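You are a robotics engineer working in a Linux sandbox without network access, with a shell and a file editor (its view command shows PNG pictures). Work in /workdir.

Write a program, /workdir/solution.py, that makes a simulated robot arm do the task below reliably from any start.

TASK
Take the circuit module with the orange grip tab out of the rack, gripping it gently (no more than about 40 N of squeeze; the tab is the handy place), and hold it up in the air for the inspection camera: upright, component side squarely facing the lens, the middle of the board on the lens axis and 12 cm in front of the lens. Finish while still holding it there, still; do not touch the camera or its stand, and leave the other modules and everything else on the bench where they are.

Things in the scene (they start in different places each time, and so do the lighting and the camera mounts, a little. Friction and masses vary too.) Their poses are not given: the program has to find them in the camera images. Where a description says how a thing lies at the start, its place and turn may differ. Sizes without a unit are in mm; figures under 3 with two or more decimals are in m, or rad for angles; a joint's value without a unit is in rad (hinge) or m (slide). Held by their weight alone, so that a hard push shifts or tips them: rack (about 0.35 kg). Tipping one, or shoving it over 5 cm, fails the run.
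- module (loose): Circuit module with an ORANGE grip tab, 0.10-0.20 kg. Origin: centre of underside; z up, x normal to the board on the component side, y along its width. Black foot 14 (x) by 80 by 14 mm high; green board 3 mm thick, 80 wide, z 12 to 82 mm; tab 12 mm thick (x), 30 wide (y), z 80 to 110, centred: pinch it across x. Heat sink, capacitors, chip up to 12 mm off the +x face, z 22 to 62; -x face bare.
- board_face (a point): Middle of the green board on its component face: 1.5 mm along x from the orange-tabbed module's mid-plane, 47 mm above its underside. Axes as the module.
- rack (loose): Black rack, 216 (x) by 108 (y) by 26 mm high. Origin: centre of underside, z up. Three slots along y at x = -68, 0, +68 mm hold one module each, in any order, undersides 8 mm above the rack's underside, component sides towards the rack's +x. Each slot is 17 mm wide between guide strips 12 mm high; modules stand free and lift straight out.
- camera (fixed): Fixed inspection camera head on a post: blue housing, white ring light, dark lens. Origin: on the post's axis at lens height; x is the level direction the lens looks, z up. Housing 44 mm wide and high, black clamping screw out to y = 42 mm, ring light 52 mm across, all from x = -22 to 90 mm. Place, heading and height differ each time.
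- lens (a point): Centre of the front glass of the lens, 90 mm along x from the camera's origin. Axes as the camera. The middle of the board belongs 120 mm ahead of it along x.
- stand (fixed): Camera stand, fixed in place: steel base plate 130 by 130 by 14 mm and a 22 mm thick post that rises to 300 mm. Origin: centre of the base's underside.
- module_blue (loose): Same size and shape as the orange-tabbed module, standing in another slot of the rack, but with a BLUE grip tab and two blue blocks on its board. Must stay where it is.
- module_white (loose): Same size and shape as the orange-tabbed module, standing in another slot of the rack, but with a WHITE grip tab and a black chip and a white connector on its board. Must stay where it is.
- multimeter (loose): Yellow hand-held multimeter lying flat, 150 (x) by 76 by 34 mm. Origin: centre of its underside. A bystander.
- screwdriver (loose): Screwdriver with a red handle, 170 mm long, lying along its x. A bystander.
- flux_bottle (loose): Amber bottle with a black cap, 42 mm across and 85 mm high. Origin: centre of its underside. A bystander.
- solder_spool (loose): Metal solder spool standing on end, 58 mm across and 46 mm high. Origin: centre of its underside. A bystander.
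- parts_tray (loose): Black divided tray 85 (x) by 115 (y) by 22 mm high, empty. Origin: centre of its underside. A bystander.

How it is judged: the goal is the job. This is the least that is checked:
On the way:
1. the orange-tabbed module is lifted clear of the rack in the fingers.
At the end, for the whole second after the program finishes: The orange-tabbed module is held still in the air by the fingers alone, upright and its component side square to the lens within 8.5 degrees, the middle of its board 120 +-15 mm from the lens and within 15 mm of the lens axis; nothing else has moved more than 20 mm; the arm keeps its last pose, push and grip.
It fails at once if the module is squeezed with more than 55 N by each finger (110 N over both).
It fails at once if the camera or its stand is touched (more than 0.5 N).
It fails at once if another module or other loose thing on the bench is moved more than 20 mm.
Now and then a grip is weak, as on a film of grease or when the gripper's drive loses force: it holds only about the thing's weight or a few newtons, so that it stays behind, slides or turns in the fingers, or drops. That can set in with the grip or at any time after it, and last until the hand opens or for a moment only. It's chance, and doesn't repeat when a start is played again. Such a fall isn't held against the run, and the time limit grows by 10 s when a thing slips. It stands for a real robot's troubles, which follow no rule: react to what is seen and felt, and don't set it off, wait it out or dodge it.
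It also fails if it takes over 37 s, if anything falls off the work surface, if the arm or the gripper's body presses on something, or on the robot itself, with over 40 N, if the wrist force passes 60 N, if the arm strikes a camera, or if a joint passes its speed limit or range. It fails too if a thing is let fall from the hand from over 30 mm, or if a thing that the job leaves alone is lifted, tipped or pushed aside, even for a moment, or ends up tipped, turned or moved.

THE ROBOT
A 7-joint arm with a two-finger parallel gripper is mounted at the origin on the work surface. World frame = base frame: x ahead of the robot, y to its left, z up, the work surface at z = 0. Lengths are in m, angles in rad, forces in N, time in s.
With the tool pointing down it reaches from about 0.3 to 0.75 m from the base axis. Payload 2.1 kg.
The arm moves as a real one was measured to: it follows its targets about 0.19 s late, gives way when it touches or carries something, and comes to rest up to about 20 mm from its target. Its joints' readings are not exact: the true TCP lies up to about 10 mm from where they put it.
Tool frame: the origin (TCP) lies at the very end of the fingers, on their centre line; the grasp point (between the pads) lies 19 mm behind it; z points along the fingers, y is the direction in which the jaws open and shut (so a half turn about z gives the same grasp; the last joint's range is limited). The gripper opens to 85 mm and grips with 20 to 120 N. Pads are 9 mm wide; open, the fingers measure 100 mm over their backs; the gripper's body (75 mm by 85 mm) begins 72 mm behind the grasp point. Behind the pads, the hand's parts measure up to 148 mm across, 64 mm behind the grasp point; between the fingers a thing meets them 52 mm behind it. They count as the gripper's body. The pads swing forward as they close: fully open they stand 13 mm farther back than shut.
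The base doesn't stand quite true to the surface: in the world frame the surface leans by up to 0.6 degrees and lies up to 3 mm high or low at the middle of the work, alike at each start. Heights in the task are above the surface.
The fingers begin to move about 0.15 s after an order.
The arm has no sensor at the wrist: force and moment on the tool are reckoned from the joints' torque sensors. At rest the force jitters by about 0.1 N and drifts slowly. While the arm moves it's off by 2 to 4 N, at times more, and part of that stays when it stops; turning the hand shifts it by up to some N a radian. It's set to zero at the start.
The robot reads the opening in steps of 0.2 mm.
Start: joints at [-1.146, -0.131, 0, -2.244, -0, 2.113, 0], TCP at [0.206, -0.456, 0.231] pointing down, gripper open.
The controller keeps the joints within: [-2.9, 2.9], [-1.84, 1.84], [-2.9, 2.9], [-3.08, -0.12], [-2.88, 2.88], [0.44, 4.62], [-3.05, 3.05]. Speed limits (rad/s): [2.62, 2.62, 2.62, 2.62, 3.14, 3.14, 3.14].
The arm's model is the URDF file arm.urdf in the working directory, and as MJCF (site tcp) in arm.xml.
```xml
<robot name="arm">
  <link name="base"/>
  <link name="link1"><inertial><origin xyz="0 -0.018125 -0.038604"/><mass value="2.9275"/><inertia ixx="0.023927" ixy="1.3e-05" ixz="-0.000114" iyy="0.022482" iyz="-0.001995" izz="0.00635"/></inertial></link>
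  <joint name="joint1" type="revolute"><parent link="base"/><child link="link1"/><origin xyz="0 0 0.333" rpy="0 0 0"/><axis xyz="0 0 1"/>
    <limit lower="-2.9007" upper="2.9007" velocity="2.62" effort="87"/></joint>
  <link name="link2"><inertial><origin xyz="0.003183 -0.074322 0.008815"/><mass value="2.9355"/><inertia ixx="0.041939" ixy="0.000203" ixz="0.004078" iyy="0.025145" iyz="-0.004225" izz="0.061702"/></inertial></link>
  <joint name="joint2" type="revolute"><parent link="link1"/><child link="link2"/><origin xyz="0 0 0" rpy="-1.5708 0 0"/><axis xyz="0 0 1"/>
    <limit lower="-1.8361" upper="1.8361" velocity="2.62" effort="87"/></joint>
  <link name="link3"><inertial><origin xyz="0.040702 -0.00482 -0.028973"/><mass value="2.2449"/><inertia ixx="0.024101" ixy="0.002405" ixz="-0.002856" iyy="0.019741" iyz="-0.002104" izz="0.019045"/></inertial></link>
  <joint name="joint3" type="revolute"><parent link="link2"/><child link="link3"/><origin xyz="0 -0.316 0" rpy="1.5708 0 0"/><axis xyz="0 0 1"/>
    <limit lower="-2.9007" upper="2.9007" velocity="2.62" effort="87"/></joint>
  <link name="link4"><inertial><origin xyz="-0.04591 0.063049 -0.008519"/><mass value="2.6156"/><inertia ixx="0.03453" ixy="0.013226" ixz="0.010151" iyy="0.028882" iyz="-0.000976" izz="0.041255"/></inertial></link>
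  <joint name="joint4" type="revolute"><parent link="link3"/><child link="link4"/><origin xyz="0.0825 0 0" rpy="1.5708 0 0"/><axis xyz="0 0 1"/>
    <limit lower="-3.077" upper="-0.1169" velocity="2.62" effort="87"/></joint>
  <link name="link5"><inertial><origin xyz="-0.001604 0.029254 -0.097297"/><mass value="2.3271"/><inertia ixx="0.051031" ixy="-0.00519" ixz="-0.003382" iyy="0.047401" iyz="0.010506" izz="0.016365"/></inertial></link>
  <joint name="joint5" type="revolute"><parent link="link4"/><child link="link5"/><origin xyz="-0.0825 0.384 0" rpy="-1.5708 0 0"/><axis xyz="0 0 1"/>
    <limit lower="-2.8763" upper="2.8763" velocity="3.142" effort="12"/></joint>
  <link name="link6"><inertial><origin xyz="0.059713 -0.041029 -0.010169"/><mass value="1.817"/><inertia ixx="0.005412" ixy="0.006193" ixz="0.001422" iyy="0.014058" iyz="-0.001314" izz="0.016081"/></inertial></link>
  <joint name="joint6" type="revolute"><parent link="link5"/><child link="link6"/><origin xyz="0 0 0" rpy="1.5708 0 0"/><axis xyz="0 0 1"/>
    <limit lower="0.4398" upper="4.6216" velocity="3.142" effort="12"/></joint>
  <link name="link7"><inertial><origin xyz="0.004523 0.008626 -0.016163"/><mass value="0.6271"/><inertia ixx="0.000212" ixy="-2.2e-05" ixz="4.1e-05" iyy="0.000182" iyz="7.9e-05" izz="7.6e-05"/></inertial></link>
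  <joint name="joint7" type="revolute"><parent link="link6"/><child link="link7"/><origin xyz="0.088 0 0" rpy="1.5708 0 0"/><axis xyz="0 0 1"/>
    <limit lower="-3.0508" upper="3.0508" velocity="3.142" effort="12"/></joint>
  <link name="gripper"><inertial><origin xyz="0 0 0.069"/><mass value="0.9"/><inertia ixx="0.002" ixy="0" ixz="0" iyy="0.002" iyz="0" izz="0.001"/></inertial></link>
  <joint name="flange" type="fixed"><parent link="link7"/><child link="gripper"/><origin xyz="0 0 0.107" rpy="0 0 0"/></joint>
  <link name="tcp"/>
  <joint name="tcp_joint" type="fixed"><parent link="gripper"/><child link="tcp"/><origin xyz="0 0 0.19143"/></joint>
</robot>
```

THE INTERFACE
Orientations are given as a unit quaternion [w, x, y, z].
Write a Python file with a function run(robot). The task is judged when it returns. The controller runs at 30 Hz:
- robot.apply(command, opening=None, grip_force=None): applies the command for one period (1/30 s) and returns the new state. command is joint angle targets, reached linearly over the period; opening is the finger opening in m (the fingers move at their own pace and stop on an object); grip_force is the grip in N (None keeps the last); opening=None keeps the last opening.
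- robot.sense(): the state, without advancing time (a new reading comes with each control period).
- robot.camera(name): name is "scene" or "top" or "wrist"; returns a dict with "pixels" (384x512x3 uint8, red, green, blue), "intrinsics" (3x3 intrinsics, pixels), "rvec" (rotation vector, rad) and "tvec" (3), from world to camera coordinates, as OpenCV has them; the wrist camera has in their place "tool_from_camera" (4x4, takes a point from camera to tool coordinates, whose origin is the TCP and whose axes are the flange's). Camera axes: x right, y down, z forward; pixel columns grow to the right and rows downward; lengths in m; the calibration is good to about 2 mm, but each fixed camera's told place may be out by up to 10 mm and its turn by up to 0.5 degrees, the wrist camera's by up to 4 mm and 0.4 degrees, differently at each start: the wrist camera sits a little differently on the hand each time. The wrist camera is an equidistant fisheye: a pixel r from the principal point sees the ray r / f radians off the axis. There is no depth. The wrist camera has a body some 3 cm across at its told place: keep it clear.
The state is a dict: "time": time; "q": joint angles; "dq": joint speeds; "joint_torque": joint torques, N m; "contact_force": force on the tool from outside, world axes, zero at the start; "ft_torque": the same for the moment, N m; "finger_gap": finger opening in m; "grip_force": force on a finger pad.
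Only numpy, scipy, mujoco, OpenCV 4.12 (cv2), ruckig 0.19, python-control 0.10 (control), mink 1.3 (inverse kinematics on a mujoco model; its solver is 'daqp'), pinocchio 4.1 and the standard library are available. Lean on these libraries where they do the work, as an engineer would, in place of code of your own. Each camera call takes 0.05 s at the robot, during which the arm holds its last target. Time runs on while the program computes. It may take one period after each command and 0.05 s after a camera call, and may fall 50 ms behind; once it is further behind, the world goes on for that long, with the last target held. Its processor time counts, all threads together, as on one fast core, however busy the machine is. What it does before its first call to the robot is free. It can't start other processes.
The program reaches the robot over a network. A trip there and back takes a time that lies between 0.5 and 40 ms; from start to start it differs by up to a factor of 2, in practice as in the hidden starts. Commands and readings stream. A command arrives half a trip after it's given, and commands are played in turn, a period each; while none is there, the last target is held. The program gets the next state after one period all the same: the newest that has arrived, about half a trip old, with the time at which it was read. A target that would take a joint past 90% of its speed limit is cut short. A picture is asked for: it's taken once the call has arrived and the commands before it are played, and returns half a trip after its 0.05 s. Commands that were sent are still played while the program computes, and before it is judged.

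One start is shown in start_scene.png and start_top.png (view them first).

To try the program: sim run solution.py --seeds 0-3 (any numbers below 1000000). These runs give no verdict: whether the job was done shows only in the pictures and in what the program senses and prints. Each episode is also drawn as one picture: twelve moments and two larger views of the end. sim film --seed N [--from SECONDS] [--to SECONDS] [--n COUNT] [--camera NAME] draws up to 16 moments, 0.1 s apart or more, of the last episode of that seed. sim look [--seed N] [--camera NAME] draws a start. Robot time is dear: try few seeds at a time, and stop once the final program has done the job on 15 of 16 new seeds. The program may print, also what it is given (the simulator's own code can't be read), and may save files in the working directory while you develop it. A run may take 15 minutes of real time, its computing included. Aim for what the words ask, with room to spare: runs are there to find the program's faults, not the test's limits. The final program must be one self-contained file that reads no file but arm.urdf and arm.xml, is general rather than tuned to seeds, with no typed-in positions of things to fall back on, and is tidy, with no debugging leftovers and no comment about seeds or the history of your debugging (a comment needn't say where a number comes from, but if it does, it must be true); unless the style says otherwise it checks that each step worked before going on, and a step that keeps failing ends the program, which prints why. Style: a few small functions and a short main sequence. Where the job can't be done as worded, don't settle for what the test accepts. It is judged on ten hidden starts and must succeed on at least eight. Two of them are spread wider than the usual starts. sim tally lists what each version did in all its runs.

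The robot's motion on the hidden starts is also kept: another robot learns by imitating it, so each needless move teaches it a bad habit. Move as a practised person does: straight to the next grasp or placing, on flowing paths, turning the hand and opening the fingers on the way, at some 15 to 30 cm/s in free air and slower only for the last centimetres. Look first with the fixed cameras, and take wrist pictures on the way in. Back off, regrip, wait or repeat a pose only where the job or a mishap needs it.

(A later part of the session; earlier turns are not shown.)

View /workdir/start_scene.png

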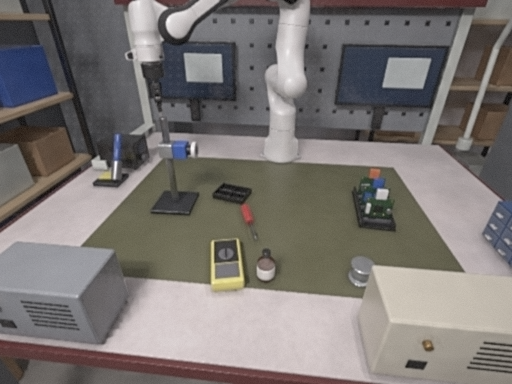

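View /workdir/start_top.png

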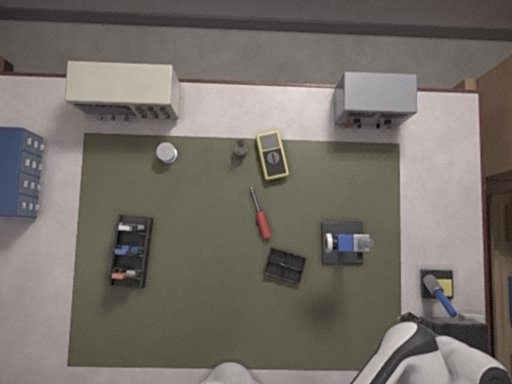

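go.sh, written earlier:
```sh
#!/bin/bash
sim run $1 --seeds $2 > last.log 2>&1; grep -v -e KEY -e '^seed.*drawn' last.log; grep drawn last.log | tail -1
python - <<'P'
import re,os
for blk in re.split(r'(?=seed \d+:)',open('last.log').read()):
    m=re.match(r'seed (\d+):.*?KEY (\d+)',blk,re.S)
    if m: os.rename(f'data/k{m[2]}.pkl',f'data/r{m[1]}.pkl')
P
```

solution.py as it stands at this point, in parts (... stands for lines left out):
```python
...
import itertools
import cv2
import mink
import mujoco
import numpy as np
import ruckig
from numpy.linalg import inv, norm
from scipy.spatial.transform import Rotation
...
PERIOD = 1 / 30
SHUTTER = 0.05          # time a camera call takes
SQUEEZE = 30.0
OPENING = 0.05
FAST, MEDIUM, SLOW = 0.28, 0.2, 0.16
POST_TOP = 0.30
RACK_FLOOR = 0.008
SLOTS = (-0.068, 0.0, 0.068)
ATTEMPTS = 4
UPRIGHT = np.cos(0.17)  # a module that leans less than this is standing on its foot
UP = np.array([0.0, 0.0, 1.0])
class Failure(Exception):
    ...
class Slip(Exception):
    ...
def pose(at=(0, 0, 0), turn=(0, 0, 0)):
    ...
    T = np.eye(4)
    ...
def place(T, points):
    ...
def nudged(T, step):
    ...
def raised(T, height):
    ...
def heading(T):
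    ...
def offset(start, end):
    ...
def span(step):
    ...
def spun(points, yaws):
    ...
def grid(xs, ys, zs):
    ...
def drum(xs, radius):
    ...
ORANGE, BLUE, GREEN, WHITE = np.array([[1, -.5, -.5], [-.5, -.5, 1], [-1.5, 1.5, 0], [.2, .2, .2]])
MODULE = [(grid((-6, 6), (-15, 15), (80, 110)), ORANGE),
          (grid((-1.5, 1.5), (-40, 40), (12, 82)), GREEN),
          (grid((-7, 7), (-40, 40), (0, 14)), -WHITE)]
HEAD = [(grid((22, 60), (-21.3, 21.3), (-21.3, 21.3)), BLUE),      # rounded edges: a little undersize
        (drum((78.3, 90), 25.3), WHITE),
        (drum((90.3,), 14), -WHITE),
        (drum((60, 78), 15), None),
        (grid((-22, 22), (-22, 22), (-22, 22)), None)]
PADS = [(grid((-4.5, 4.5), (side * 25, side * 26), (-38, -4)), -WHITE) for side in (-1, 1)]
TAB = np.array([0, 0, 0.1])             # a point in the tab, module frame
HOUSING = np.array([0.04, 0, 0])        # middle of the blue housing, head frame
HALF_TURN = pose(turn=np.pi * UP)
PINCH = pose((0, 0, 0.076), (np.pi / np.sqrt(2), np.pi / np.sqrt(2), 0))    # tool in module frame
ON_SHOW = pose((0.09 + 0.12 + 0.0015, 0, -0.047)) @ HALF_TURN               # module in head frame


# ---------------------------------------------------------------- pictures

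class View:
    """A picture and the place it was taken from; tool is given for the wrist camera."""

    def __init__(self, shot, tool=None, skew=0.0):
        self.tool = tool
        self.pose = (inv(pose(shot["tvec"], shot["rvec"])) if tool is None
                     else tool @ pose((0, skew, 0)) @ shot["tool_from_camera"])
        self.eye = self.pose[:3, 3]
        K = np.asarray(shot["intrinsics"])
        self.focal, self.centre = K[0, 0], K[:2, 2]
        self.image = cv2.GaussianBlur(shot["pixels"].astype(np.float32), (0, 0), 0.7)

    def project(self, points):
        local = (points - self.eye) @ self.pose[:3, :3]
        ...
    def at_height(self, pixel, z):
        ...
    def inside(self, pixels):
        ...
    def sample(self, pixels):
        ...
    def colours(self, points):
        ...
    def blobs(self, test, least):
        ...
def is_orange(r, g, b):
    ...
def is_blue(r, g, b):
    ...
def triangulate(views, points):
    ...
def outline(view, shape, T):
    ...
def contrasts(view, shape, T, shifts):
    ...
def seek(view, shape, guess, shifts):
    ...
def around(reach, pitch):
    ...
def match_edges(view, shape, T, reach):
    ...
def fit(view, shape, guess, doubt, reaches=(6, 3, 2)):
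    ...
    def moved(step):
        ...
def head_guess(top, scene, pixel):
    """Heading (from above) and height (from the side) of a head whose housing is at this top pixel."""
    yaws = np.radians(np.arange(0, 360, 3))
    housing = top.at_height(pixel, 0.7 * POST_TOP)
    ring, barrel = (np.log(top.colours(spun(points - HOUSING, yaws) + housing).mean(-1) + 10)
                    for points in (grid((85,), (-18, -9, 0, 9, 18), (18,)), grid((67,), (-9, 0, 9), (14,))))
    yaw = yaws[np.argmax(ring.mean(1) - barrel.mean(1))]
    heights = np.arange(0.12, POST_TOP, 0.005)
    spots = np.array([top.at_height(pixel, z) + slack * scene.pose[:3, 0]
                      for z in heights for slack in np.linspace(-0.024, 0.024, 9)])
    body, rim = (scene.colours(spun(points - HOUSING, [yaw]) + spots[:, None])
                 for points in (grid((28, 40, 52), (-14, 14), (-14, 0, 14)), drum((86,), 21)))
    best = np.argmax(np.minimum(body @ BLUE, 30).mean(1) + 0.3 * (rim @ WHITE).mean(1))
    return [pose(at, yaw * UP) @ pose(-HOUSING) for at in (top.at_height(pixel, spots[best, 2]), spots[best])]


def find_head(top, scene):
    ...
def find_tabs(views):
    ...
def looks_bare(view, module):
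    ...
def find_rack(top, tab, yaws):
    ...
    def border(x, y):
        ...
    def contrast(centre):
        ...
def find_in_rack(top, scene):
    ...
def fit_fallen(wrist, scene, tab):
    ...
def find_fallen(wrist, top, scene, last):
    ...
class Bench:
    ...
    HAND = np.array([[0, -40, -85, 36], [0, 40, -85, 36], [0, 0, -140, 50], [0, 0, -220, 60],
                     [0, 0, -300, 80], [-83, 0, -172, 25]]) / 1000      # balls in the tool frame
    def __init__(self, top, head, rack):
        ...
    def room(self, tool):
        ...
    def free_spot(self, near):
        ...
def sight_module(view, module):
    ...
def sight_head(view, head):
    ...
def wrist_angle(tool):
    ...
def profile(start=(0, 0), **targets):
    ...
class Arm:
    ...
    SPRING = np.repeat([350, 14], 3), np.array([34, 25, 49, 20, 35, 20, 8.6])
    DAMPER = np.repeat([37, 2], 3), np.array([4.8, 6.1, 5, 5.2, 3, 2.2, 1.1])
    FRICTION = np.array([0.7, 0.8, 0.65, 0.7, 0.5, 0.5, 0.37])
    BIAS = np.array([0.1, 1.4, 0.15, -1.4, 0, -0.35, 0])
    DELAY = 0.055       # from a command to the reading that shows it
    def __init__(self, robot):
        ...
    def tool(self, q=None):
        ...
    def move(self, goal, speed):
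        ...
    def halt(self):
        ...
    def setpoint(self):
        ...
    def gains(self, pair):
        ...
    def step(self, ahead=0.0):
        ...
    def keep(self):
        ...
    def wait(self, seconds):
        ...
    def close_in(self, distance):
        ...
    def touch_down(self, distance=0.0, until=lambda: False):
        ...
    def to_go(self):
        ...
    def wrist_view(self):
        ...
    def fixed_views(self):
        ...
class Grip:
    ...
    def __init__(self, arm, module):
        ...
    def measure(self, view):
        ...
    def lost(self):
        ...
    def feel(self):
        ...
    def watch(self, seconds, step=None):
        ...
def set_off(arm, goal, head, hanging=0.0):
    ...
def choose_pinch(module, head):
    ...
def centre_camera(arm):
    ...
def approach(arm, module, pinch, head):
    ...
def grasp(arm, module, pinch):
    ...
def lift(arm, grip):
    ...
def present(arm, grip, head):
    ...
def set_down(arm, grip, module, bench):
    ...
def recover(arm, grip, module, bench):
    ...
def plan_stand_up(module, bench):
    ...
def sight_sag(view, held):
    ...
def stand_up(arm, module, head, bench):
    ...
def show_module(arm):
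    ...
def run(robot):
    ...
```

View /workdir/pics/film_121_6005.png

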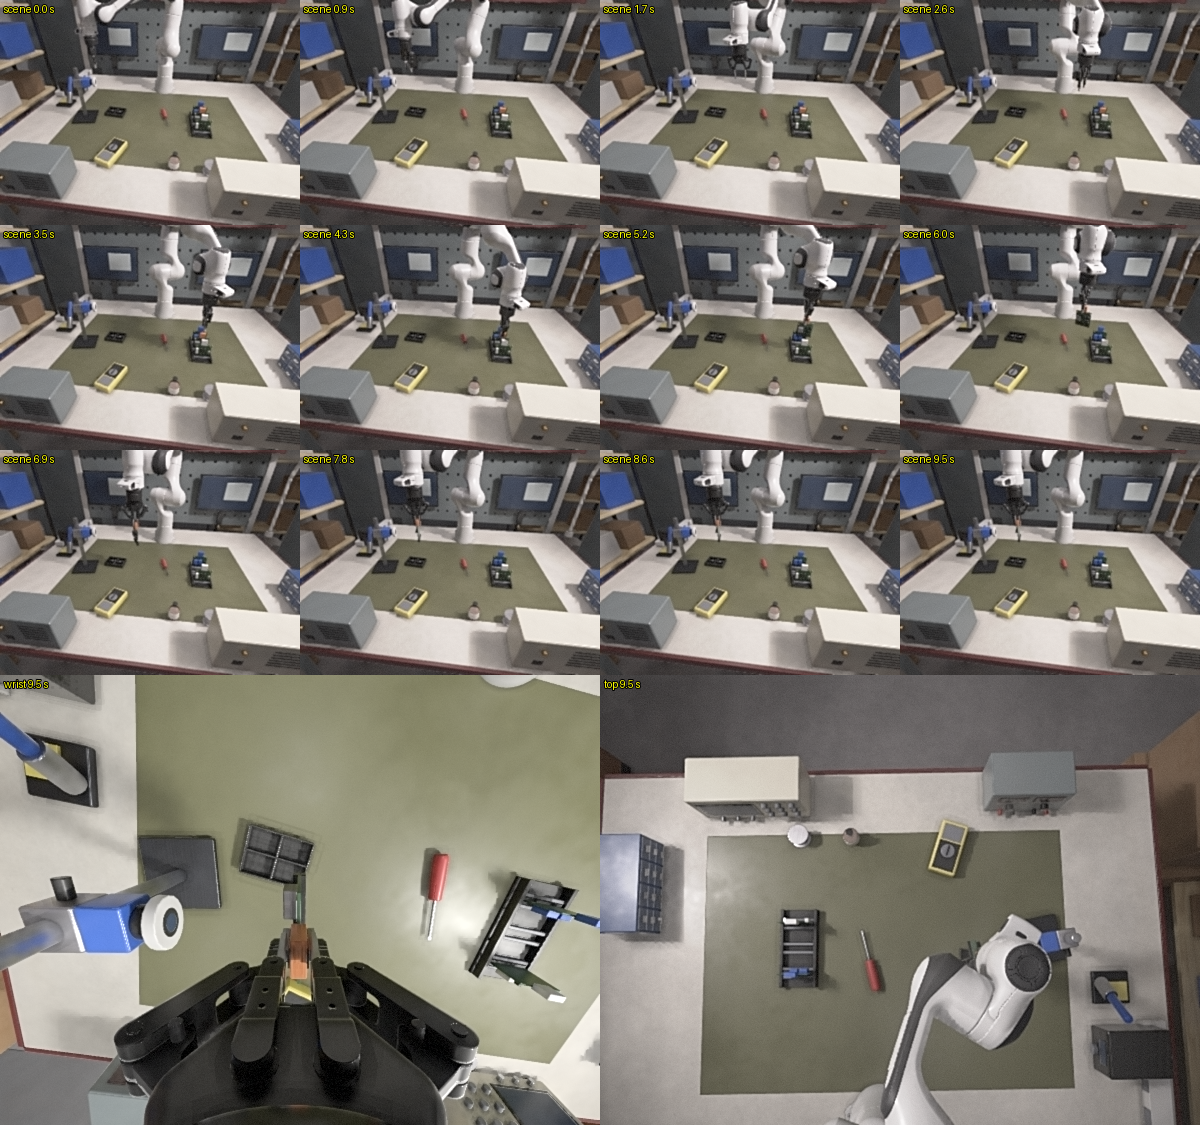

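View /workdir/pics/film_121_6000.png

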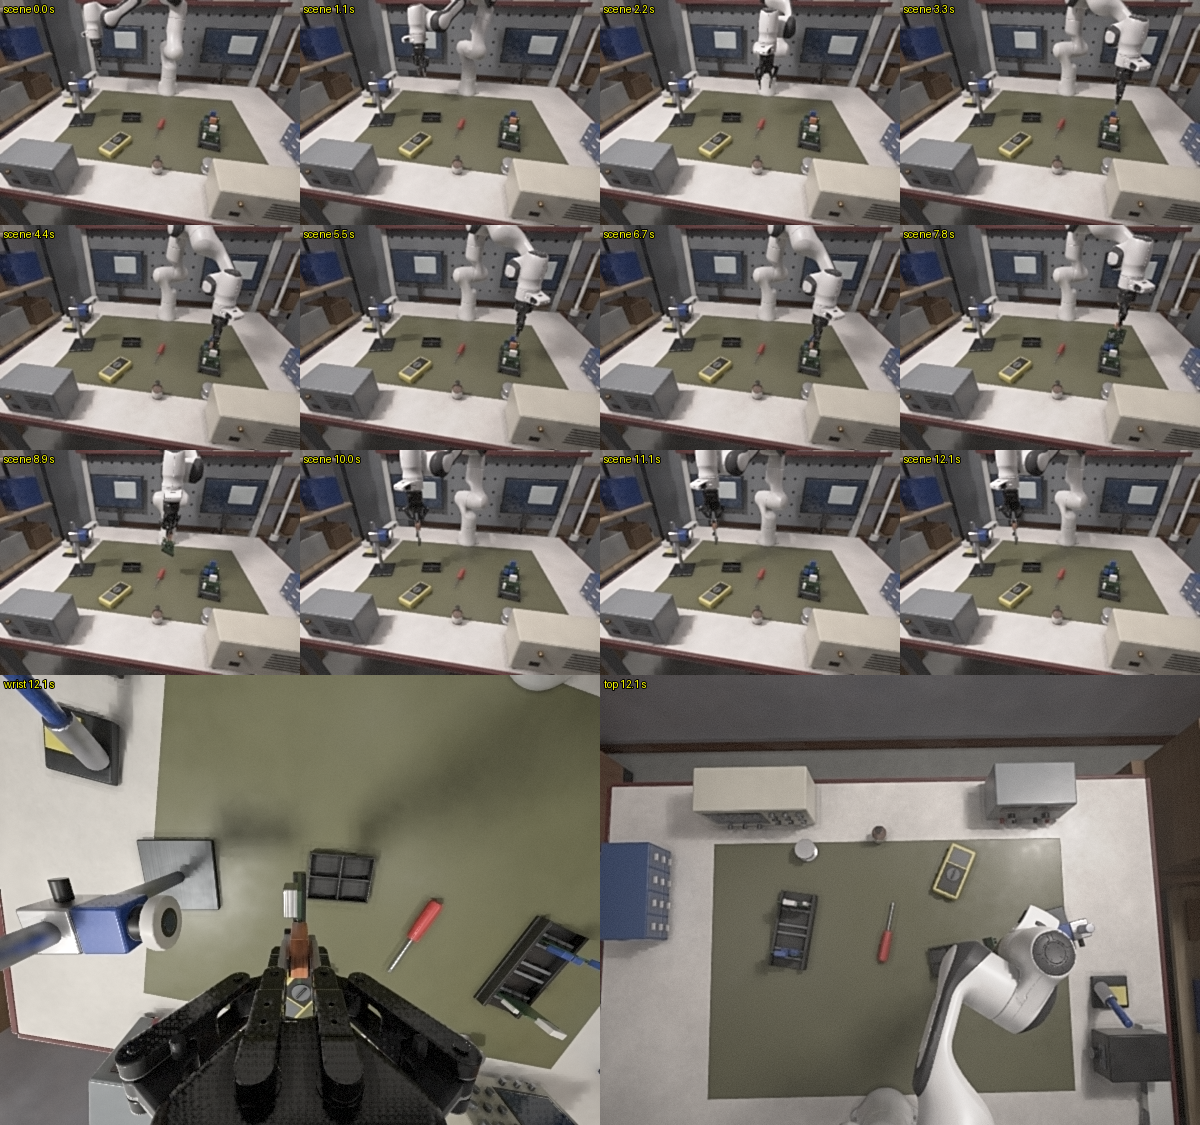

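```bash
cd /workdir && sim run solution.py --seeds 6008-6015 > f3.log 2>&1; cat f3.log; sim tally | tail -25; cmp solution.py v6.py; python -m pyflakes solution.py 2>&1 | head
```

```text
seed 6008: ran (9.79 s, 0.06 s of it while the program computed)
  peaks (forces smoothed over 0.04 s; joint_speed as a share of its limit): {'wrist_N': 3.53, 'joint_speed': 0.28}
  printed:
    Holding the module 1.3 mm and 0.1 degrees from its place, with 32 N.
seed 6009: ran (9.97 s)
  peaks (forces smoothed over 0.04 s; joint_speed as a share of its limit): {'wrist_N': 3.37, 'joint_speed': 0.32}
  printed:
    Holding the module 3.3 mm and 0.2 degrees from its place, with 32 N.
seed 6010: ran (9.88 s, 0.06 s of it while the program computed)
  peaks (forces smoothed over 0.04 s; joint_speed as a share of its limit): {'wrist_N': 3.06, 'joint_speed': 0.31}
  printed:
    Holding the module 3.4 mm and 0.5 degrees from its place, with 31 N.
seed 6011: ran (9.42 s)
  peaks (forces smoothed over 0.04 s; joint_speed as a share of its limit): {'wrist_N': 3.13, 'joint_speed': 0.37}
  printed:
    Holding the module 1.1 mm and 0.2 degrees from its place, with 31 N.
seed 6012: ran (10.01 s, 0.06 s of it while the program computed)
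  peaks (forces smoothed over 0.04 s; joint_speed as a share of its limit): {'wrist_N': 3.38, 'joint_speed': 0.3}
  printed:
    Holding the module 1.9 mm and 0.3 degrees from its place, with 31 N.
seed 6013: ran (8.85 s)
  peaks (forces smoothed over 0.04 s; joint_speed as a share of its limit): {'wrist_N': 3.21, 'joint_speed': 0.38}
  printed:
    Holding the module 1.6 mm and 0.6 degrees from its place, with 31 N.
seed 6014: ran (1.41 s)
  peaks (forces smoothed over 0.04 s; joint_speed as a share of its limit): {'wrist_N': 0.05, 'joint_speed': 0.0}
  printed:
    Stopped: the inspection camera is not to be seen.
seed 6015: ran (9.52 s)
  peaks (forces smoothed over 0.04 s; joint_speed as a share of its limit): {'wrist_N': 2.63, 'joint_speed': 0.27}
  printed:
    Holding the module 1.0 mm and 0.3 degrees from its place, with 31 N.
seed 6008 drawn, picture: /workdir/pics/film_129_6008.png
seed 6009 drawn, picture: /workdir/pics/film_129_6009.png
seed 6010 drawn, picture: /workdir/pics/film_129_6010.png
seed 6011 drawn, picture: /workdir/pics/film_129_6011.png
seed 6012 drawn, picture: /workdir/pics/film_129_6012.png
seed 6013 drawn, picture: /workdir/pics/film_129_6013.png
seed 6015 drawn, picture: /workdir/pics/film_129_6015.png
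8 run
versions 1-4: 76 runs
version 5, calib.py: 2 runs, on seeds 7,9; peak wrist force 2 N, highest fall 0 mm, largest shift of a thing to be left alone 0 mm
version 6, dev.py: 6 runs, on seeds 20-21,101,109,125,128; peak wrist force 3 N, highest fall 0 mm, largest shift of a thing to be left alone 0 mm
version 7, w_a.py: 1 runs, on seeds 22; peak wrist force 5 N, highest fall 0 mm, largest shift of a thing to be left alone 0 mm
version 8, w_b.py: 1 runs, on seeds 23; peak wrist force 3 N, highest fall 0 mm, largest shift of a thing to be left alone 0 mm
version 9, w_a.py: 1 runs, on seeds 22; peak wrist force 3 N, highest fall 0 mm, largest shift of a thing to be left alone 0 mm
version 10, w_b.py: 1 runs, on seeds 23; peak wrist force 3 N, highest fall 0 mm, largest shift of a thing to be left alone 0 mm
version 11, w_a.py: 2 runs, on seeds 24; peak wrist force 39 N, highest fall 0 mm, largest shift of a thing to be left alone 1 mm
version 12, w_b.py: 6 runs, on seeds 25-26,30; peak wrist force 48 N, highest fall 31 mm, largest shift of a thing to be left alone 48 mm
version 13, w_c.py: 7 runs, on seeds 27-28,31; peak wrist force 6 N, highest fall 119 mm, largest shift of a thing to be left alone 163 mm
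version 14, w_d.py: 2 runs, on seeds 29; peak wrist force 10 N, highest fall 113 mm, largest shift of a thing to be left alone 9 mm
version 15, solution.py: 8 runs, on seeds 5000-5007; peak wrist force 4 N, highest fall 0 mm, largest shift of a thing to be left alone 0 mm
version 16, solution.py as it stands: 16 runs, on seeds 6000-6015; peak wrist force 4 N, highest fall 0 mm, largest shift of a thing to be left alone 0 mm
```

```bash
cd /workdir && sim look --seed 6014 --camera top; sim look --seed 6014 --camera scene; ls *.py; cat ev.py; cat rec.py; grep -l 'data/s' *.py
```

```text
picture: /workdir/pics/look_5.png
picture: /workdir/pics/look_6.png
base.py
calib.py
cap.py
chk.py
col.py
dev.py
ev.py
explore.py
fake.py
fin.py
fitlib.py
ident.py
pl.py
rec.py
solution.py
t1.py
t10.py
t11.py
t12.py
t13.py
t2.py
t3.py
t4.py
t5.py
t6.py
t7.py
t8.py
t9.py
v.py
v2.py
v3.py
v4_dev.py
v5.py
v6.py
w_a.py
w_b.py
w_c.py
w_d.py
weak.py
import pickle,sys,numpy as np,re
txt=open('last.log').read()
for r in sys.argv[1:]:
    log,_=pickle.load(open(f'data/r{r}.pkl','rb')); out=[]; last=None
    for c,s,o in log:
        k=(round(s['finger_gap']*1e3,1),round(s['grip_force'],1))
        if o==0 and k[0]<14 and (last is None or abs(k[0]-last[0])>.5 or abs(k[1]-last[1])>3): out.append('%.2f:%s/%s'%(s['time'],*k)); last=k
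    print(r,*out)
    blk=[b for b in re.split(r'(?=seed \d+:)',txt) if b.startswith(f'seed {r}:')]
    if blk: print('    ',' | '.join(re.sub(r'\s+',' ',x) for x in re.findall(r'hand (\S+ \[.*\] \S+)',blk[0])[::3]))
import sys,pickle,os; sys.path.insert(0,'/workdir')
import numpy as np
class Rec:
    def __init__(s,r): s.r=r; s.log=[]; s.shots=[]
    def sense(s): return s.r.sense()
    def apply(s,q,opening=None,grip_force=None):
        st=s.r.apply(q,opening,grip_force); s.log.append((np.array(q),st,opening)); return st
    def camera(s,n):
        a=s.r.sense(); c=s.r.camera(n); s.shots.append((n,c,a,s.r.sense())); return c
def record(robot,fn):
    r=Rec(robot)
    try: fn(r)
    finally:
        k='%d'%abs(int(s0(r)*1e7)); pickle.dump((r.log,r.shots),open(f'data/k{k}.pkl','wb')); print('KEY',k)
def s0(r): return r.shots[0][1]['tvec'][0]
col.py
t1.py
t3.py
t4.py
t6.py
```

View /workdir/pics/look_5.png

View /workdir/pics/look_6.png

```bash
cd /workdir && ./go.sh dev.py 6014; cat t6.py cap.py
```

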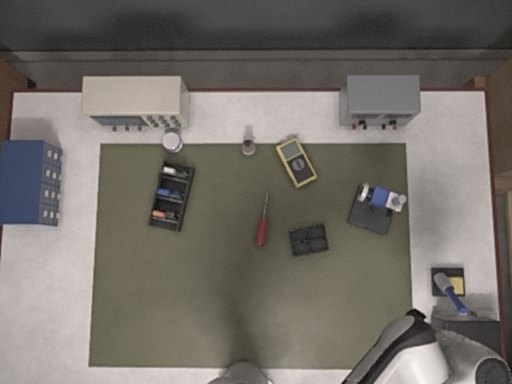

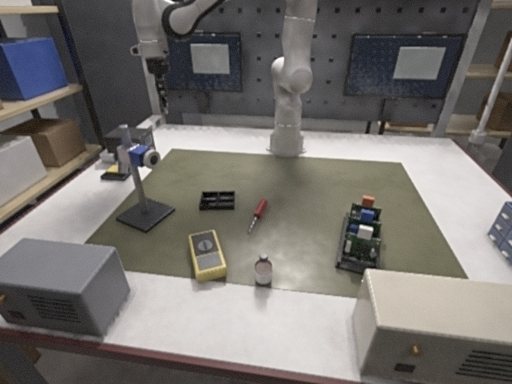

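```text
seed 6014: stopped at 0.11 s: the program stopped with an error, or used up its computing time (0.11 s)
  peaks (forces smoothed over 0.04 s; joint_speed as a share of its limit): {'wrist_N': 0.03, 'joint_speed': 0.0}
  printed:
    Traceback (most recent call last):
      File "/workdir/dev.py", line 7, in run
        def run(robot): rec.record(robot,job)
                        ~~~~~~~~~~^^^^^^^^^^^
      File "/workdir/rec.py", line 12, in record
        try: fn(r)
             ~~^^^
      File "/workdir/dev.py", line 5, in job
        for _ in range(30): r.apply(r.log[-1][0])
                                    ~~~~~^^^^
    IndexError: list index out of range
    Stopped: the inspection camera is not to be seen.
1 run
import pickle,numpy as np,glob,solution
from solution import *
from fitlib import fk
def rough(view,module):
    shades = np.log(view.colours(place(module, grid((0,), np.linspace(-29, 29, 12), np.linspace(34, 64, 7)))) + 10)
    o.append(round(float(np.percentile(np.linalg.norm(shades - np.median(shades, 0), axis=1), 90)),2)); return False
solution.looks_bare=rough; o=[]
for i in range(20):
    if i<16: d=pickle.load(open(f'data/s{i}.pkl','rb')); top,sc=View(d['top']),View(d['scene'])
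    else: sh=pickle.load(open(f'data/r{i}.pkl','rb'))[1]; top,sc=View(sh[0][1]),View(sh[1][1])
    m=find_in_rack(top,sc); h=find_head(top,sc)
print(o);o=[]
for r in(0,1,2,3,11,17,18,19):
    log,shots=pickle.load(open(f'data/r{r}.pkl','rb')); sc=View(shots[-1][1]); m=seek(sc,MODULE,fk(shots[-1][3]['q'])@inverse(PINCH),around(30,2)@sc.pose[:3,:3].T); rough(sc,m)
print('bare',o)
import pickle,os,numpy as np
def run(robot):
    d={n:robot.camera(n) for n in("scene","top","wrist")}
    d['s']=robot.sense()
    k='%d'%abs(int(d['top']['tvec'][0]*1e7))
    pickle.dump(d,open(f'data/{k}.pkl','wb'))
    print(k)
```

```bash
cd /workdir && ls -t data | head -3; f=$(ls -t data/k*.pkl | head -1); [ -n "$f" ] && mv $f data/r6014.pkl; cat > t14.py <<'P'
import pickle,sys
from solution import *
np.set_printoptions(precision=3,suppress=True)
sh=pickle.load(open('data/r6014.pkl','rb'))[1]; top,scene=View(sh[0][1]),View(sh[1][1])
m=is_blue(*cv2.split(top.image)).astype(np.uint8); n,_,st,c=cv2.connectedComponentsWithStats(m); print(np.c_[c,st[:,4]][st[:,4]>20])
ims=[top.image.copy(),scene.image.copy()]
for pixel in top.blobs(is_blue,100):
    print(pixel,np.hypot(*top.at_height(pixel,.21)[:2]))
    if .25<np.hypot(*top.at_height(pixel,.21)[:2])<.95:
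        a,b=head_guess(top,scene,pixel); print(a[:3,3],heading(a),b[:3,3])
        a,s=fit(top,HEAD,a,(.01,.01,0,0,0,.15),(4,3,2)); b[:3,:3]=a[:3,:3]; b,o=fit(scene,HEAD,b,(.01,.01,.01,0,0,.02),(6,4,3,2)); print(s,o,heading(a))
P
python t14.py
```

```text
r6014.pkl
r31.pkl
r28.pkl
[[   259.174    191.556 192788.   ]
 [    20.113    181.902   3281.   ]
 [   378.942    196.674    291.   ]
 [   164.014    191.378     74.   ]
 [   457.04     302.636    173.   ]]
[ 20.113 181.902] 0.878037914977735
[0.601 0.668 0.205] -1.2042771838760873 [0.598 0.686 0.205]
0.0 0.0 -1.2042771838760873
[378.942 196.674] 0.6784726584236792
[ 0.55  -0.399  0.26 ] 1.3089969389957472 [ 0.546 -0.375  0.26 ]
0.5522388059701493 0.1791044776119403 1.2527992502784504
[457.04  302.636] 0.6343683531675918
[ 0.243 -0.579  0.12 ] -0.7853981633974486 [ 0.239 -0.556  0.12 ]
0.14705882352941177 0.1935483870967742 -0.7679434427185007
ls: cannot access 'data/k*.pkl': No such file or directory
```

```bash
cd /workdir && cat >> t14.py <<'P'
pixel=np.array([378.942,196.674]); yaw=1.3
heights=np.arange(0.12,POST_TOP,0.005)
spots=np.array([top.at_height(pixel,z)+s*scene.pose[:3,0] for z in heights for s in np.linspace(-.024,.024,9)])
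body,rim=(scene.colours(spun(p-HOUSING,[yaw])+spots[:,None]) for p in (grid((28,40,52),(-14,14),(-14,0,14)),drum((86,),21)))
B=np.minimum(body@BLUE,30).mean(1).reshape(-1,9); R=(.3*(rim@WHITE).mean(1)).reshape(-1,9)
for z,b,r,sp in zip(heights,B,R,spots.reshape(-1,9,3)):
    k=(b+r).argmax(); T=pose(sp[k],yaw*UP)@pose(-HOUSING); T,o=fit(scene,HEAD,T,(.01,.01,.01,0,0,.02),(6,4,3,2))
    A,s=fit(top,HEAD,pose(top.at_height(pixel,z),yaw*UP)@pose(-HOUSING),(.01,.01,0,0,0,.15),(4,3,2))
    print(round(z,3),k,round(b[k],1),round(r[k],1),round(o,2),round(T[2,3],3),round(s,2))
im=np.hstack([cv2.resize(sh[0][1]['pixels'][160:240,335:425],None,fx=7,fy=7,interpolation=cv2.INTER_CUBIC),cv2.resize(sh[1][1]['pixels'][110:190,95:185],None,fx=7,fy=7,interpolation=cv2.INTER_CUBIC)])
cv2.imwrite('pics/z.png',im[...,::-1])
P
python t14.py | tail -37
```

View /workdir/pics/z.png

```text
0.14705882352941177 0.1935483870967742 -0.7679434427185007
0.12 0 -5.6 15.6 0.18 0.119 0.66
0.125 0 -5.1 16.5 0.23 0.143 0.66
0.13 0 -4.6 17.2 0.33 0.15 0.66
0.135 0 -4.1 17.9 0.36 0.152 0.66
0.14 0 -3.6 19.1 0.36 0.153 0.66
0.145 0 -3.1 20.7 0.32 0.155 0.65
0.15 0 -2.7 22.1 0.33 0.156 0.68
0.155 0 -2.4 23.2 0.35 0.158 0.68
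0.16 0 -2.2 23.6 0.32 0.159 0.66
0.165 3 -2.8 25.7 0.2 0.168 0.66
0.17 3 -1.7 27.5 0.2 0.17 0.67
0.175 3 0.0 28.3 0.2 0.171 0.71
0.18 3 2.1 27.1 0.2 0.173 0.67
0.185 3 4.2 26.0 0.2 0.174 0.67
0.19 2 5.9 25.6 0.18 0.176 0.68
0.195 2 8.1 26.8 0.18 0.198 0.65
0.2 2 10.4 27.0 0.29 0.203 0.67
0.205 2 12.9 25.7 0.2 0.209 0.65
0.21 3 15.6 22.6 0.64 0.219 0.65
0.215 4 18.0 21.5 0.55 0.221 0.64
0.22 4 20.7 19.9 0.52 0.222 0.64
0.225 5 21.5 21.4 0.52 0.224 0.58
0.23 5 23.1 23.3 0.5 0.225 0.56
0.235 5 23.6 23.0 0.48 0.226 0.59
0.24 6 18.6 26.7 0.45 0.229 0.61
0.245 6 18.4 27.6 0.41 0.23 0.55
0.25 7 13.5 31.9 0.1 0.258 0.58
0.255 8 9.0 37.5 0.16 0.26 0.58
0.26 8 7.6 39.6 0.16 0.262 0.52
0.265 8 5.3 40.8 0.19 0.264 0.55
0.27 8 4.0 40.7 0.18 0.265 0.51
0.275 7 2.7 39.4 0.19 0.281 0.52
0.28 7 0.3 39.7 0.18 0.282 0.52
0.285 7 -0.7 38.9 0.18 0.283 0.46
0.29 7 -1.4 37.2 0.15 0.284 0.48
0.295 8 -1.8 35.1 0.13 0.288 0.48
```

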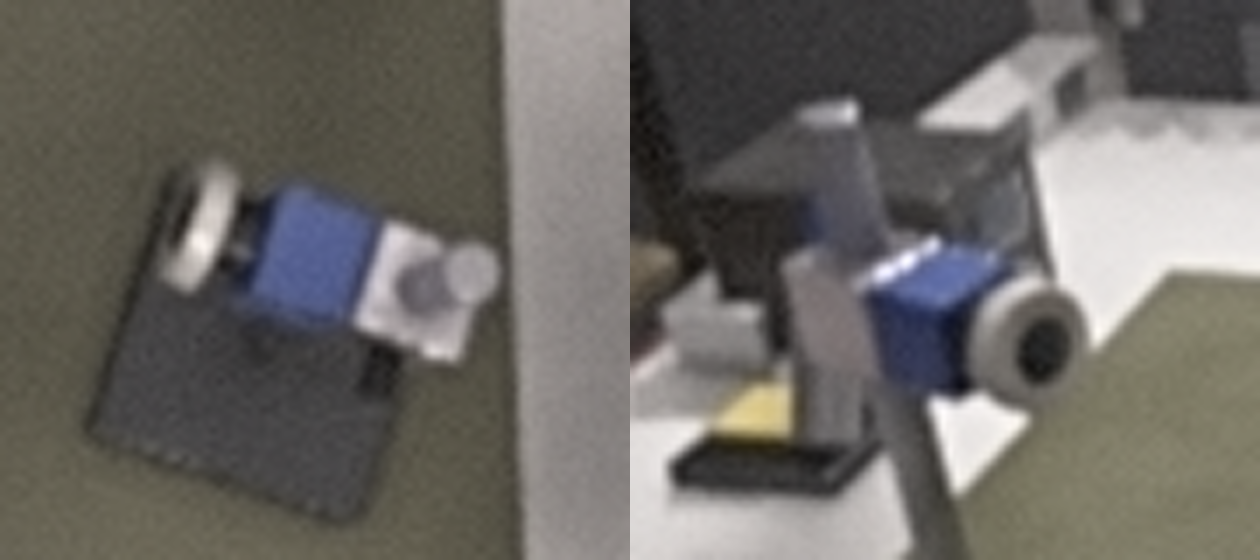

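```bash
cd /workdir && cat > t15.py <<'P'
import pickle,glob,time
from solution import *
np.set_printoptions(precision=2,suppress=True)
def starts():
    for f in sorted(glob.glob('data/s*.pkl')):
        d=pickle.load(open(f,'rb')); yield f,d['top'],d['scene']
    for f in sorted(glob.glob('data/r*.pkl')):
        if int(f[6:-4]) in range(16) or int(f[6:-4]) in range(100,140): continue
        sh={}
        for s in pickle.load(open(f,'rb'))[1]: sh.setdefault(s[0],s[1])
        yield f,sh['top'],sh['scene']
if __name__=='__main__':
  rows=[]
  for f,t,s in starts():
    top,scene=View(t),View(s)
    try: H=find_head(top,scene); hs=place(H,HOUSING)
    except Failure: hs=np.array([.57,-.41,.22])
    pixel=min(top.blobs(is_blue,100),key=lambda p:norm(p-top.project(hs)))
    yaw=heading(head_guess(top,scene,pixel)[0])
    spots=np.array([top.at_height(pixel,z)+k*scene.pose[:3,0] for z in np.arange(0.12,POST_TOP,0.005) for k in np.linspace(-.024,.024,9)])
    body,rim=(scene.colours(spun(p-HOUSING,[yaw])+spots[:,None]) for p in (grid((28,40,52),(-14,14),(-14,0,14)),drum((86,),21)))
    B=np.minimum(body@BLUE,30).mean(1); R=(rim@WHITE).mean(1)
    mid=spots.mean(0); C=contrasts(scene,HEAD,pose(mid,yaw*UP)@pose(-HOUSING),spots-mid)
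    r=[]
    for sc in (B+.3*R,B,B+C,B+2*C,B+4*C,C):
        T,o=fit(scene,HEAD,pose(spots[sc.argmax()],yaw*UP)@pose(-HOUSING),(.01,.01,.01,0,0,.02),(6,4,3,2)); r.append(o)
    rows.append(r)
    if min(r[:5])<max(r)-.15: print(f,np.array(r))
  rows=np.array(rows); print(len(rows),rows.mean(0),rows.min(0),(rows<rows.max(1)[:,None]-.15).sum(0))
P
python t15.py
```

```text
data/r6014.pkl [0.18 0.48 0.5  0.5  0.5  0.5 ]
73 [0.7 0.7 0.7 0.7 0.7 0.7] [0.18 0.39 0.39 0.39 0.39 0.23] [1 0 0 0 0 1]
```

```bash
cd /workdir && python - <<'P'
s=open('solution.py').read()
a=s[s.index("    body, rim = (scene.colours"):s.index("    return [pose(at, yaw * UP) @ pose(-HOUSING)")]
b='''    body = scene.colours(spun(grid((28, 40, 52), (-14, 14), (-14, 0, 14)) - HOUSING, [yaw]) + spots[:, None])
    edges = contrasts(scene, HEAD, pose(housing, yaw * UP) @ pose(-HOUSING), spots - housing)
    best = np.argmax(np.minimum(body @ BLUE, 30).mean(1) + 2 * edges)
'''
open('solution.py','w').write(s.replace(a,b))
P
cat > t16.py <<'P'
from t15 import *
import v6
def aug(s,g): return dict(s,pixels=np.clip(s['pixels']*np.array(g),0,255).astype(np.uint8))
S=list(starts()); ref={}; d=[]; tt=[]
for f,t,s in S:
    a,b=View(t),View(s); t0=time.process_time(); ref[f]=find_head(a,b),find_in_rack(a,b)[0]; tt.append(time.process_time()-t0)
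    try: d.append(abs(offset(v6.find_head(a,b),ref[f][0])))
    except v6.Failure: print(f,ref[f][0][:3,3],heading(ref[f][0]))
print('vs v6',np.max(d,0)*1000,max(tt))
for g in ([.7]*3,[.55]*3,[1.3]*3,[1.08,1,.88],[.9,1,1.1]):
    bad=[]
    for f,t,s in S:
        a,b=View(aug(t,g)),View(aug(s,g))
        for i,fn in enumerate((find_head,lambda a,b:find_in_rack(a,b)[0])):
            try:
                e=offset(ref[f][i],fn(a,b))
                if norm(e[:3])>.015 or abs(e[5])>.15: bad.append((f[5:-4],'HM'[i],round(norm(e[:3]),3),round(e[5],2)))
            except Failure as e: bad.append((f[5:-4],'HM'[i],'none'))
    print(g,len(bad),[' '.join(map(str,b)) for b in bad])
P
python t16.py
```

```text
data/r6014.pkl [ 0.55 -0.4   0.23] 1.2567389532307085
vs v6 [ 1.09  0.38  3.52  0.    0.   14.31] 0.12229128399999922
[0.7, 0.7, 0.7] 1 ['s131 H none']
[0.55, 0.55, 0.55] 7 ['s107 M none', 's124 H none', 's128 H none', 's128 M none', 's131 H none', 'r20 M none', 'r26 H none']
[1.3, 1.3, 1.3] 0 []
[1.08, 1, 0.88] 12 ['s10 M 0.853 1.9', 's124 H none', 's124 M 0.377 -0.41', 's126 M 0.068 0.02', 's131 H none', 's138 M 0.587 -2.36', 's15 M 0.068 0.01', 's9 M 0.845 -0.86', 'r16 H none', 'r19 H none', 'r26 H none', 'r30 M 0.706 0.09']
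[0.9, 1, 1.1] 53 ['s0 H 0.072 -3.13', 's10 H 0.079 3.11', 's100 H none', 's102 M none', 's105 M none', 's106 M none', 's108 M none', 's109 H none', 's11 M none', 's111 H 0.404 -0.83', 's113 M none', 's114 M none', 's115 H none', 's116 M none', 's120 H none', 's122 M none', 's123 M none', 's128 M none', 's129 H none', 's129 M none', 's13 M none', 's130 M none', 's131 H none', 's132 M none', 's133 M none', 's135 M none', 's137 M none', 's138 M none', 's14 H none', 's15 M none', 's2 M none', 's4 M none', 's5 M none', 's8 H none', 's9 M none', 'r16 H 0.056 0.32', 'r16 M none', 'r17 M none', 'r19 M none', 'r20 H none', 'r20 M none', 'r21 M none', 'r22 H none', 'r23 H 0.069 3.06', 'r23 M none', 'r24 M none', 'r25 H 0.073 3.09', 'r25 M none', 'r27 M none', 'r28 M none', 'r29 M none', 'r31 M none', 'r6014 M none']
```

```bash
cd /workdir && cat > t17.py <<'P'
from t15 import *
np.set_printoptions(precision=3,suppress=True)
R=[]
for f,t,s in starts():
    r=[]
    for x in (t,s):
        p=x['pixels'][::4,::4].reshape(-1,3).astype(float); v=p.min(1); lo,hi=np.percentile(v,(85,95)); w=np.median(p[(v>=lo)&(v<=hi)],0); r+=[w[0]/w[1],w[2]/w[1],w[1]]
    R.append(r)
R=np.array(R); print(R.mean(0),R.std(0),R.min(0),R.max(0),np.corrcoef(R.T)[[0,1],[3,4]],sep='\n')
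P
python t17.py
```

```text
[  1.035   0.972 188.411   1.028   0.975 209.438]
[ 0.012  0.014 11.565  0.011  0.015  8.796]
[  1.01    0.935 164.      1.009   0.946 193.   ]
[  1.069   0.995 217.      1.057   1.005 224.   ]
[0.533 0.634]
```

```bash
cd /workdir && cp solution.py v7.py && python - <<'P'
s=open('solution.py').read()
def rep(a,b):
    global s
    assert s.count(a)==1,a
    s=s.replace(a,b)
rep('''class View:
''','''def balanced(image):
    """A fixed camera's picture, scaled so that its bright parts (the bench top) have their usual colour."""
    samples = image[::4, ::4].reshape(-1, 3)
    brightest = samples[np.argsort(samples.min(1))[-len(samples) // 5:]]
    return image * np.float32([207, 200, 195]) / np.median(brightest, 0)


class View:
''')
rep('''(0, 0), 0.7)
''','''(0, 0), 0.7)
        if tool is None:
            self.image = balanced(self.image)
''')
open('solution.py','w').write(s)
P
sed -i 's/^import v6/import v7 as v6/; s/v6.find_head(a,b),ref\[f\]\[0\])))/v6.find_head(v6.View(t),v6.View(s)),ref[f][0]))); d2.append(abs(offset(v6.find_in_rack(v6.View(t),v6.View(s))[0],ref[f][1])))/; s/ref={}; d=\[\]/ref={}; d=[]; d2=[]/; s/np.max(d,0)\*1000,/np.max(d,0)*1000,np.max(d2,0)*1000,/' t16.py; python t16.py
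cat > t18.py <<'P'
from t15 import *
import solution,v7
for mod in (v7,solution):
  out=[];bare=[];cl=[]
  for f,t,s in starts():
    top,scene=mod.View(t),mod.View(s); sc=[]
    for pixel in top.blobs(is_blue,100):
        if .25<np.hypot(*top.at_height(pixel,.21)[:2])<.95:
            a,b=mod.head_guess(top,scene,pixel); a,x=fit(top,HEAD,a,(.01,.01,0,0,0,.15),(4,3,2)); b[:3,:3]=a[:3,:3]; sc.append(x+fit(scene,HEAD,b,(.01,.01,.01,0,0,.02),(6,4,3,2))[1])
    out.append(sorted(sc+[0])[-2:])
    r,g,b=top.colours(grid(range(150,300,10),range(-200,200,20),(0,))).T; cl.append(((g-b<.08*g)|(abs(r-g)>.12*g)).mean())
  out=np.array(out); print('runner-up max',out[:,0].max(),'best min',np.sort(out[:,1])[:5],'mat clutter',np.max(cl),np.mean(cl))
P
python t18.py
```

```text
vs v6 [ 1.24  0.38  1.82  0.    0.   19.44] [ 0.92  0.5   0.    0.    0.   35.19] 0.12167375399999969
[0.7, 0.7, 0.7] 0 []
[0.55, 0.55, 0.55] 0 []
[1.3, 1.3, 1.3] 0 []
[1.08, 1, 0.88] 0 []
[0.9, 1, 1.1] 0 []
runner-up max 0.8095238095238095 best min [1.14 1.16 1.2  1.2  1.21] mat clutter 0.05 0.0009132420091324201
runner-up max 0.7865111561866126 best min [1.16 1.16 1.17 1.21 1.24] mat clutter 0.14666666666666667 0.002146118721461187
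```

```bash
cd /workdir && awk 'length>120' solution.py; cp solution.py v8.py; sim run solution.py --seeds 6014 | grep -v peaks; sim run solution.py --seeds 7000-7007 > f4.log 2>&1; grep -v 'printed:' f4.log | sed 's/peaks (.*): //'
```

```text
seed 6014: ran (9.7 s)
  printed:
    Holding the module 3.9 mm and 0.7 degrees from its place, with 31 N.
seed 6014 drawn, picture: /workdir/pics/film_131_6014.png
1 run
seed 7000: ran (9.84 s, 0.05 s of it while the program computed)
  {'wrist_N': 3.35, 'joint_speed': 0.3}
    Holding the module 4.0 mm and 1.1 degrees from its place, with 31 N.
seed 7001: ran (9.54 s, 0.05 s of it while the program computed)
  {'wrist_N': 3.11, 'joint_speed': 0.28}
    Holding the module 2.8 mm and 0.6 degrees from its place, with 32 N.
seed 7002: ran (9.95 s, 0.07 s of it while the program computed)
  {'wrist_N': 2.94, 'joint_speed': 0.35}
    Holding the module 0.5 mm and 0.1 degrees from its place, with 31 N.
seed 7003: ran (9.35 s, 0.05 s of it while the program computed)
  {'wrist_N': 3.1, 'joint_speed': 0.36}
    Holding the module 2.8 mm and 0.3 degrees from its place, with 32 N.
seed 7004: ran (10.27 s, 0.05 s of it while the program computed)
  {'wrist_N': 3.48, 'joint_speed': 0.33}
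    Holding the module 1.3 mm and 0.2 degrees from its place, with 31 N.
seed 7005: ran (10.22 s)
  {'wrist_N': 3.33, 'joint_speed': 0.35}
    Holding the module 1.1 mm and 0.3 degrees from its place, with 31 N.
seed 7006: ran (9.43 s)
  {'wrist_N': 2.84, 'joint_speed': 0.35}
    Holding the module 2.3 mm and 0.4 degrees from its place, with 32 N.
seed 7007: ran (9.02 s, 0.05 s of it while the program computed)
  {'wrist_N': 2.5, 'joint_speed': 0.31}
    Holding the module 0.7 mm and 0.3 degrees from its place, with 31 N.
seed 7000 drawn, picture: /workdir/pics/film_139_7000.png
seed 7001 drawn, picture: /workdir/pics/film_139_7001.png
seed 7002 drawn, picture: /workdir/pics/film_139_7002.png
seed 7003 drawn, picture: /workdir/pics/film_139_7003.png
seed 7004 drawn, picture: /workdir/pics/film_139_7004.png
seed 7005 drawn, picture: /workdir/pics/film_139_7005.png
seed 7006 drawn, picture: /workdir/pics/film_139_7006.png
seed 7007 drawn, picture: /workdir/pics/film_139_7007.png
8 run
```

```bash
cd /workdir && sim run solution.py --seeds 7008-7015 > f5.log 2>&1; grep -v 'printed:' f5.log | sed 's/peaks (.*): //'; sim tally | tail -4; python - <<'P'
import cv2,glob,numpy as np
t=[cv2.resize(cv2.imread(glob.glob(f'pics/film_*_{s}.png')[0])[675:1125,:600],(400,300),interpolation=cv2.INTER_AREA) for s in range(7000,7016)]
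cv2.imwrite('pics/z.png',np.vstack([np.hstack(t[i:i+4]) for i in range(0,16,4)]))
P
```

View /workdir/pics/z.png

```text
seed 7008: ran (9.5 s, 0.05 s of it while the program computed)
  {'wrist_N': 2.64, 'joint_speed': 0.33}
    Holding the module 1.7 mm and 0.1 degrees from its place, with 31 N.
seed 7009: ran (10.98 s, 0.06 s of it while the program computed)
  {'wrist_N': 2.74, 'joint_speed': 0.28}
    Holding the module 1.6 mm and 0.5 degrees from its place, with 31 N.
seed 7010: ran (8.88 s, 0.05 s of it while the program computed)
  {'wrist_N': 3.52, 'joint_speed': 0.39}
    Holding the module 0.8 mm and 0.4 degrees from its place, with 32 N.
seed 7011: ran (9.66 s)
  {'wrist_N': 3.15, 'joint_speed': 0.33}
    Holding the module 1.2 mm and 0.5 degrees from its place, with 32 N.
seed 7012: ran (10.22 s, 0.06 s of it while the program computed)
  {'wrist_N': 2.64, 'joint_speed': 0.29}
    Holding the module 1.4 mm and 0.2 degrees from its place, with 31 N.
seed 7013: ran (9.07 s, 0.06 s of it while the program computed)
  {'wrist_N': 3.04, 'joint_speed': 0.27}
    Holding the module 3.6 mm and 0.7 degrees from its place, with 31 N.
seed 7014: ran (9.33 s, 0.07 s of it while the program computed)
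  {'wrist_N': 3.1, 'joint_speed': 0.28}
    Holding the module 1.6 mm and 0.4 degrees from its place, with 31 N.
seed 7015: ran (8.89 s)
  {'wrist_N': 3.57, 'joint_speed': 0.28}
    Holding the module 2.5 mm and 1.5 degrees from its place, with 31 N.
seed 7008 drawn, picture: /workdir/pics/film_147_7008.png
seed 7009 drawn, picture: /workdir/pics/film_147_7009.png
seed 7010 drawn, picture: /workdir/pics/film_147_7010.png
seed 7011 drawn, picture: /workdir/pics/film_147_7011.png
seed 7012 drawn, picture: /workdir/pics/film_147_7012.png
seed 7013 drawn, picture: /workdir/pics/film_147_7013.png
seed 7014 drawn, picture: /workdir/pics/film_147_7014.png
seed 7015 drawn, picture: /workdir/pics/film_147_7015.png
8 run
version 14, w_d.py: 2 runs, on seeds 29; peak wrist force 10 N, highest fall 113 mm, largest shift of a thing to be left alone 9 mm
version 15, solution.py: 8 runs, on seeds 5000-5007; peak wrist force 4 N, highest fall 0 mm, largest shift of a thing to be left alone 0 mm
version 16, solution.py: 16 runs, on seeds 6000-6015; peak wrist force 4 N, highest fall 0 mm, largest shift of a thing to be left alone 0 mm
version 17, solution.py as it stands: 17 runs, on seeds 6014,7000-7015; peak wrist force 4 N, highest fall 0 mm, largest shift of a thing to be left alone 0 mm
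```

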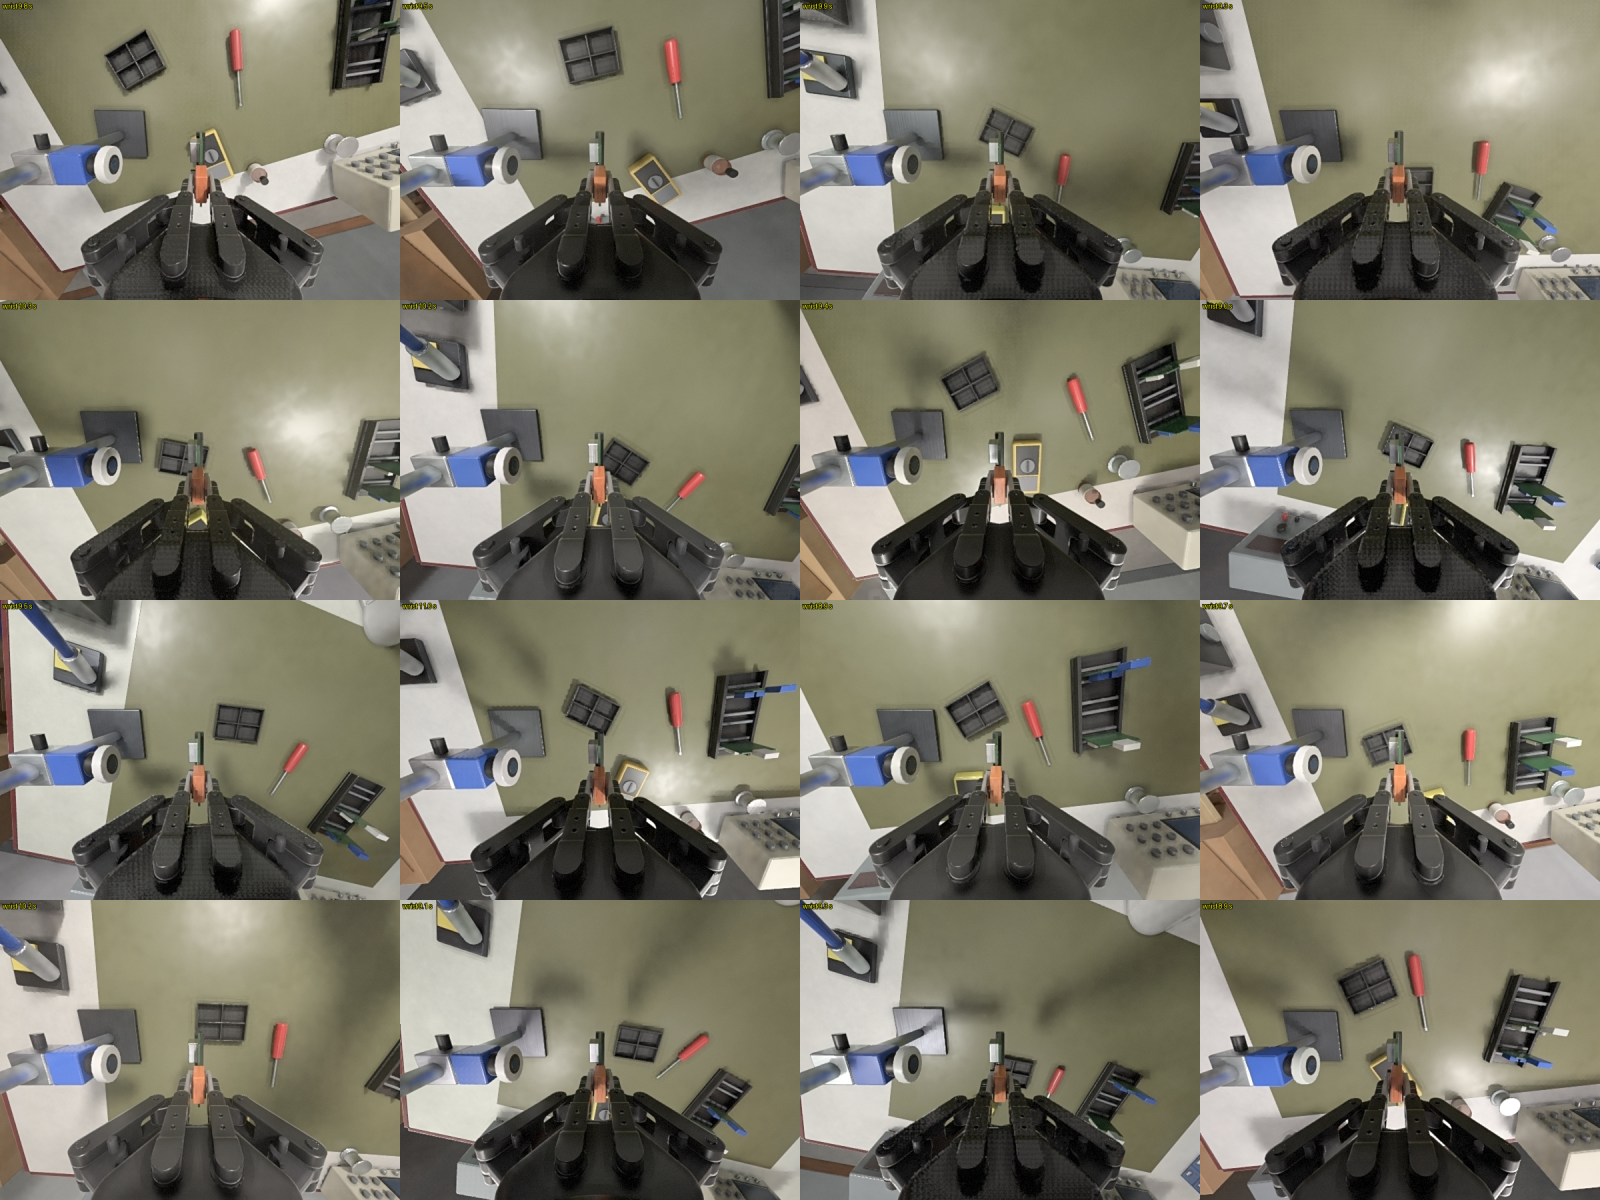

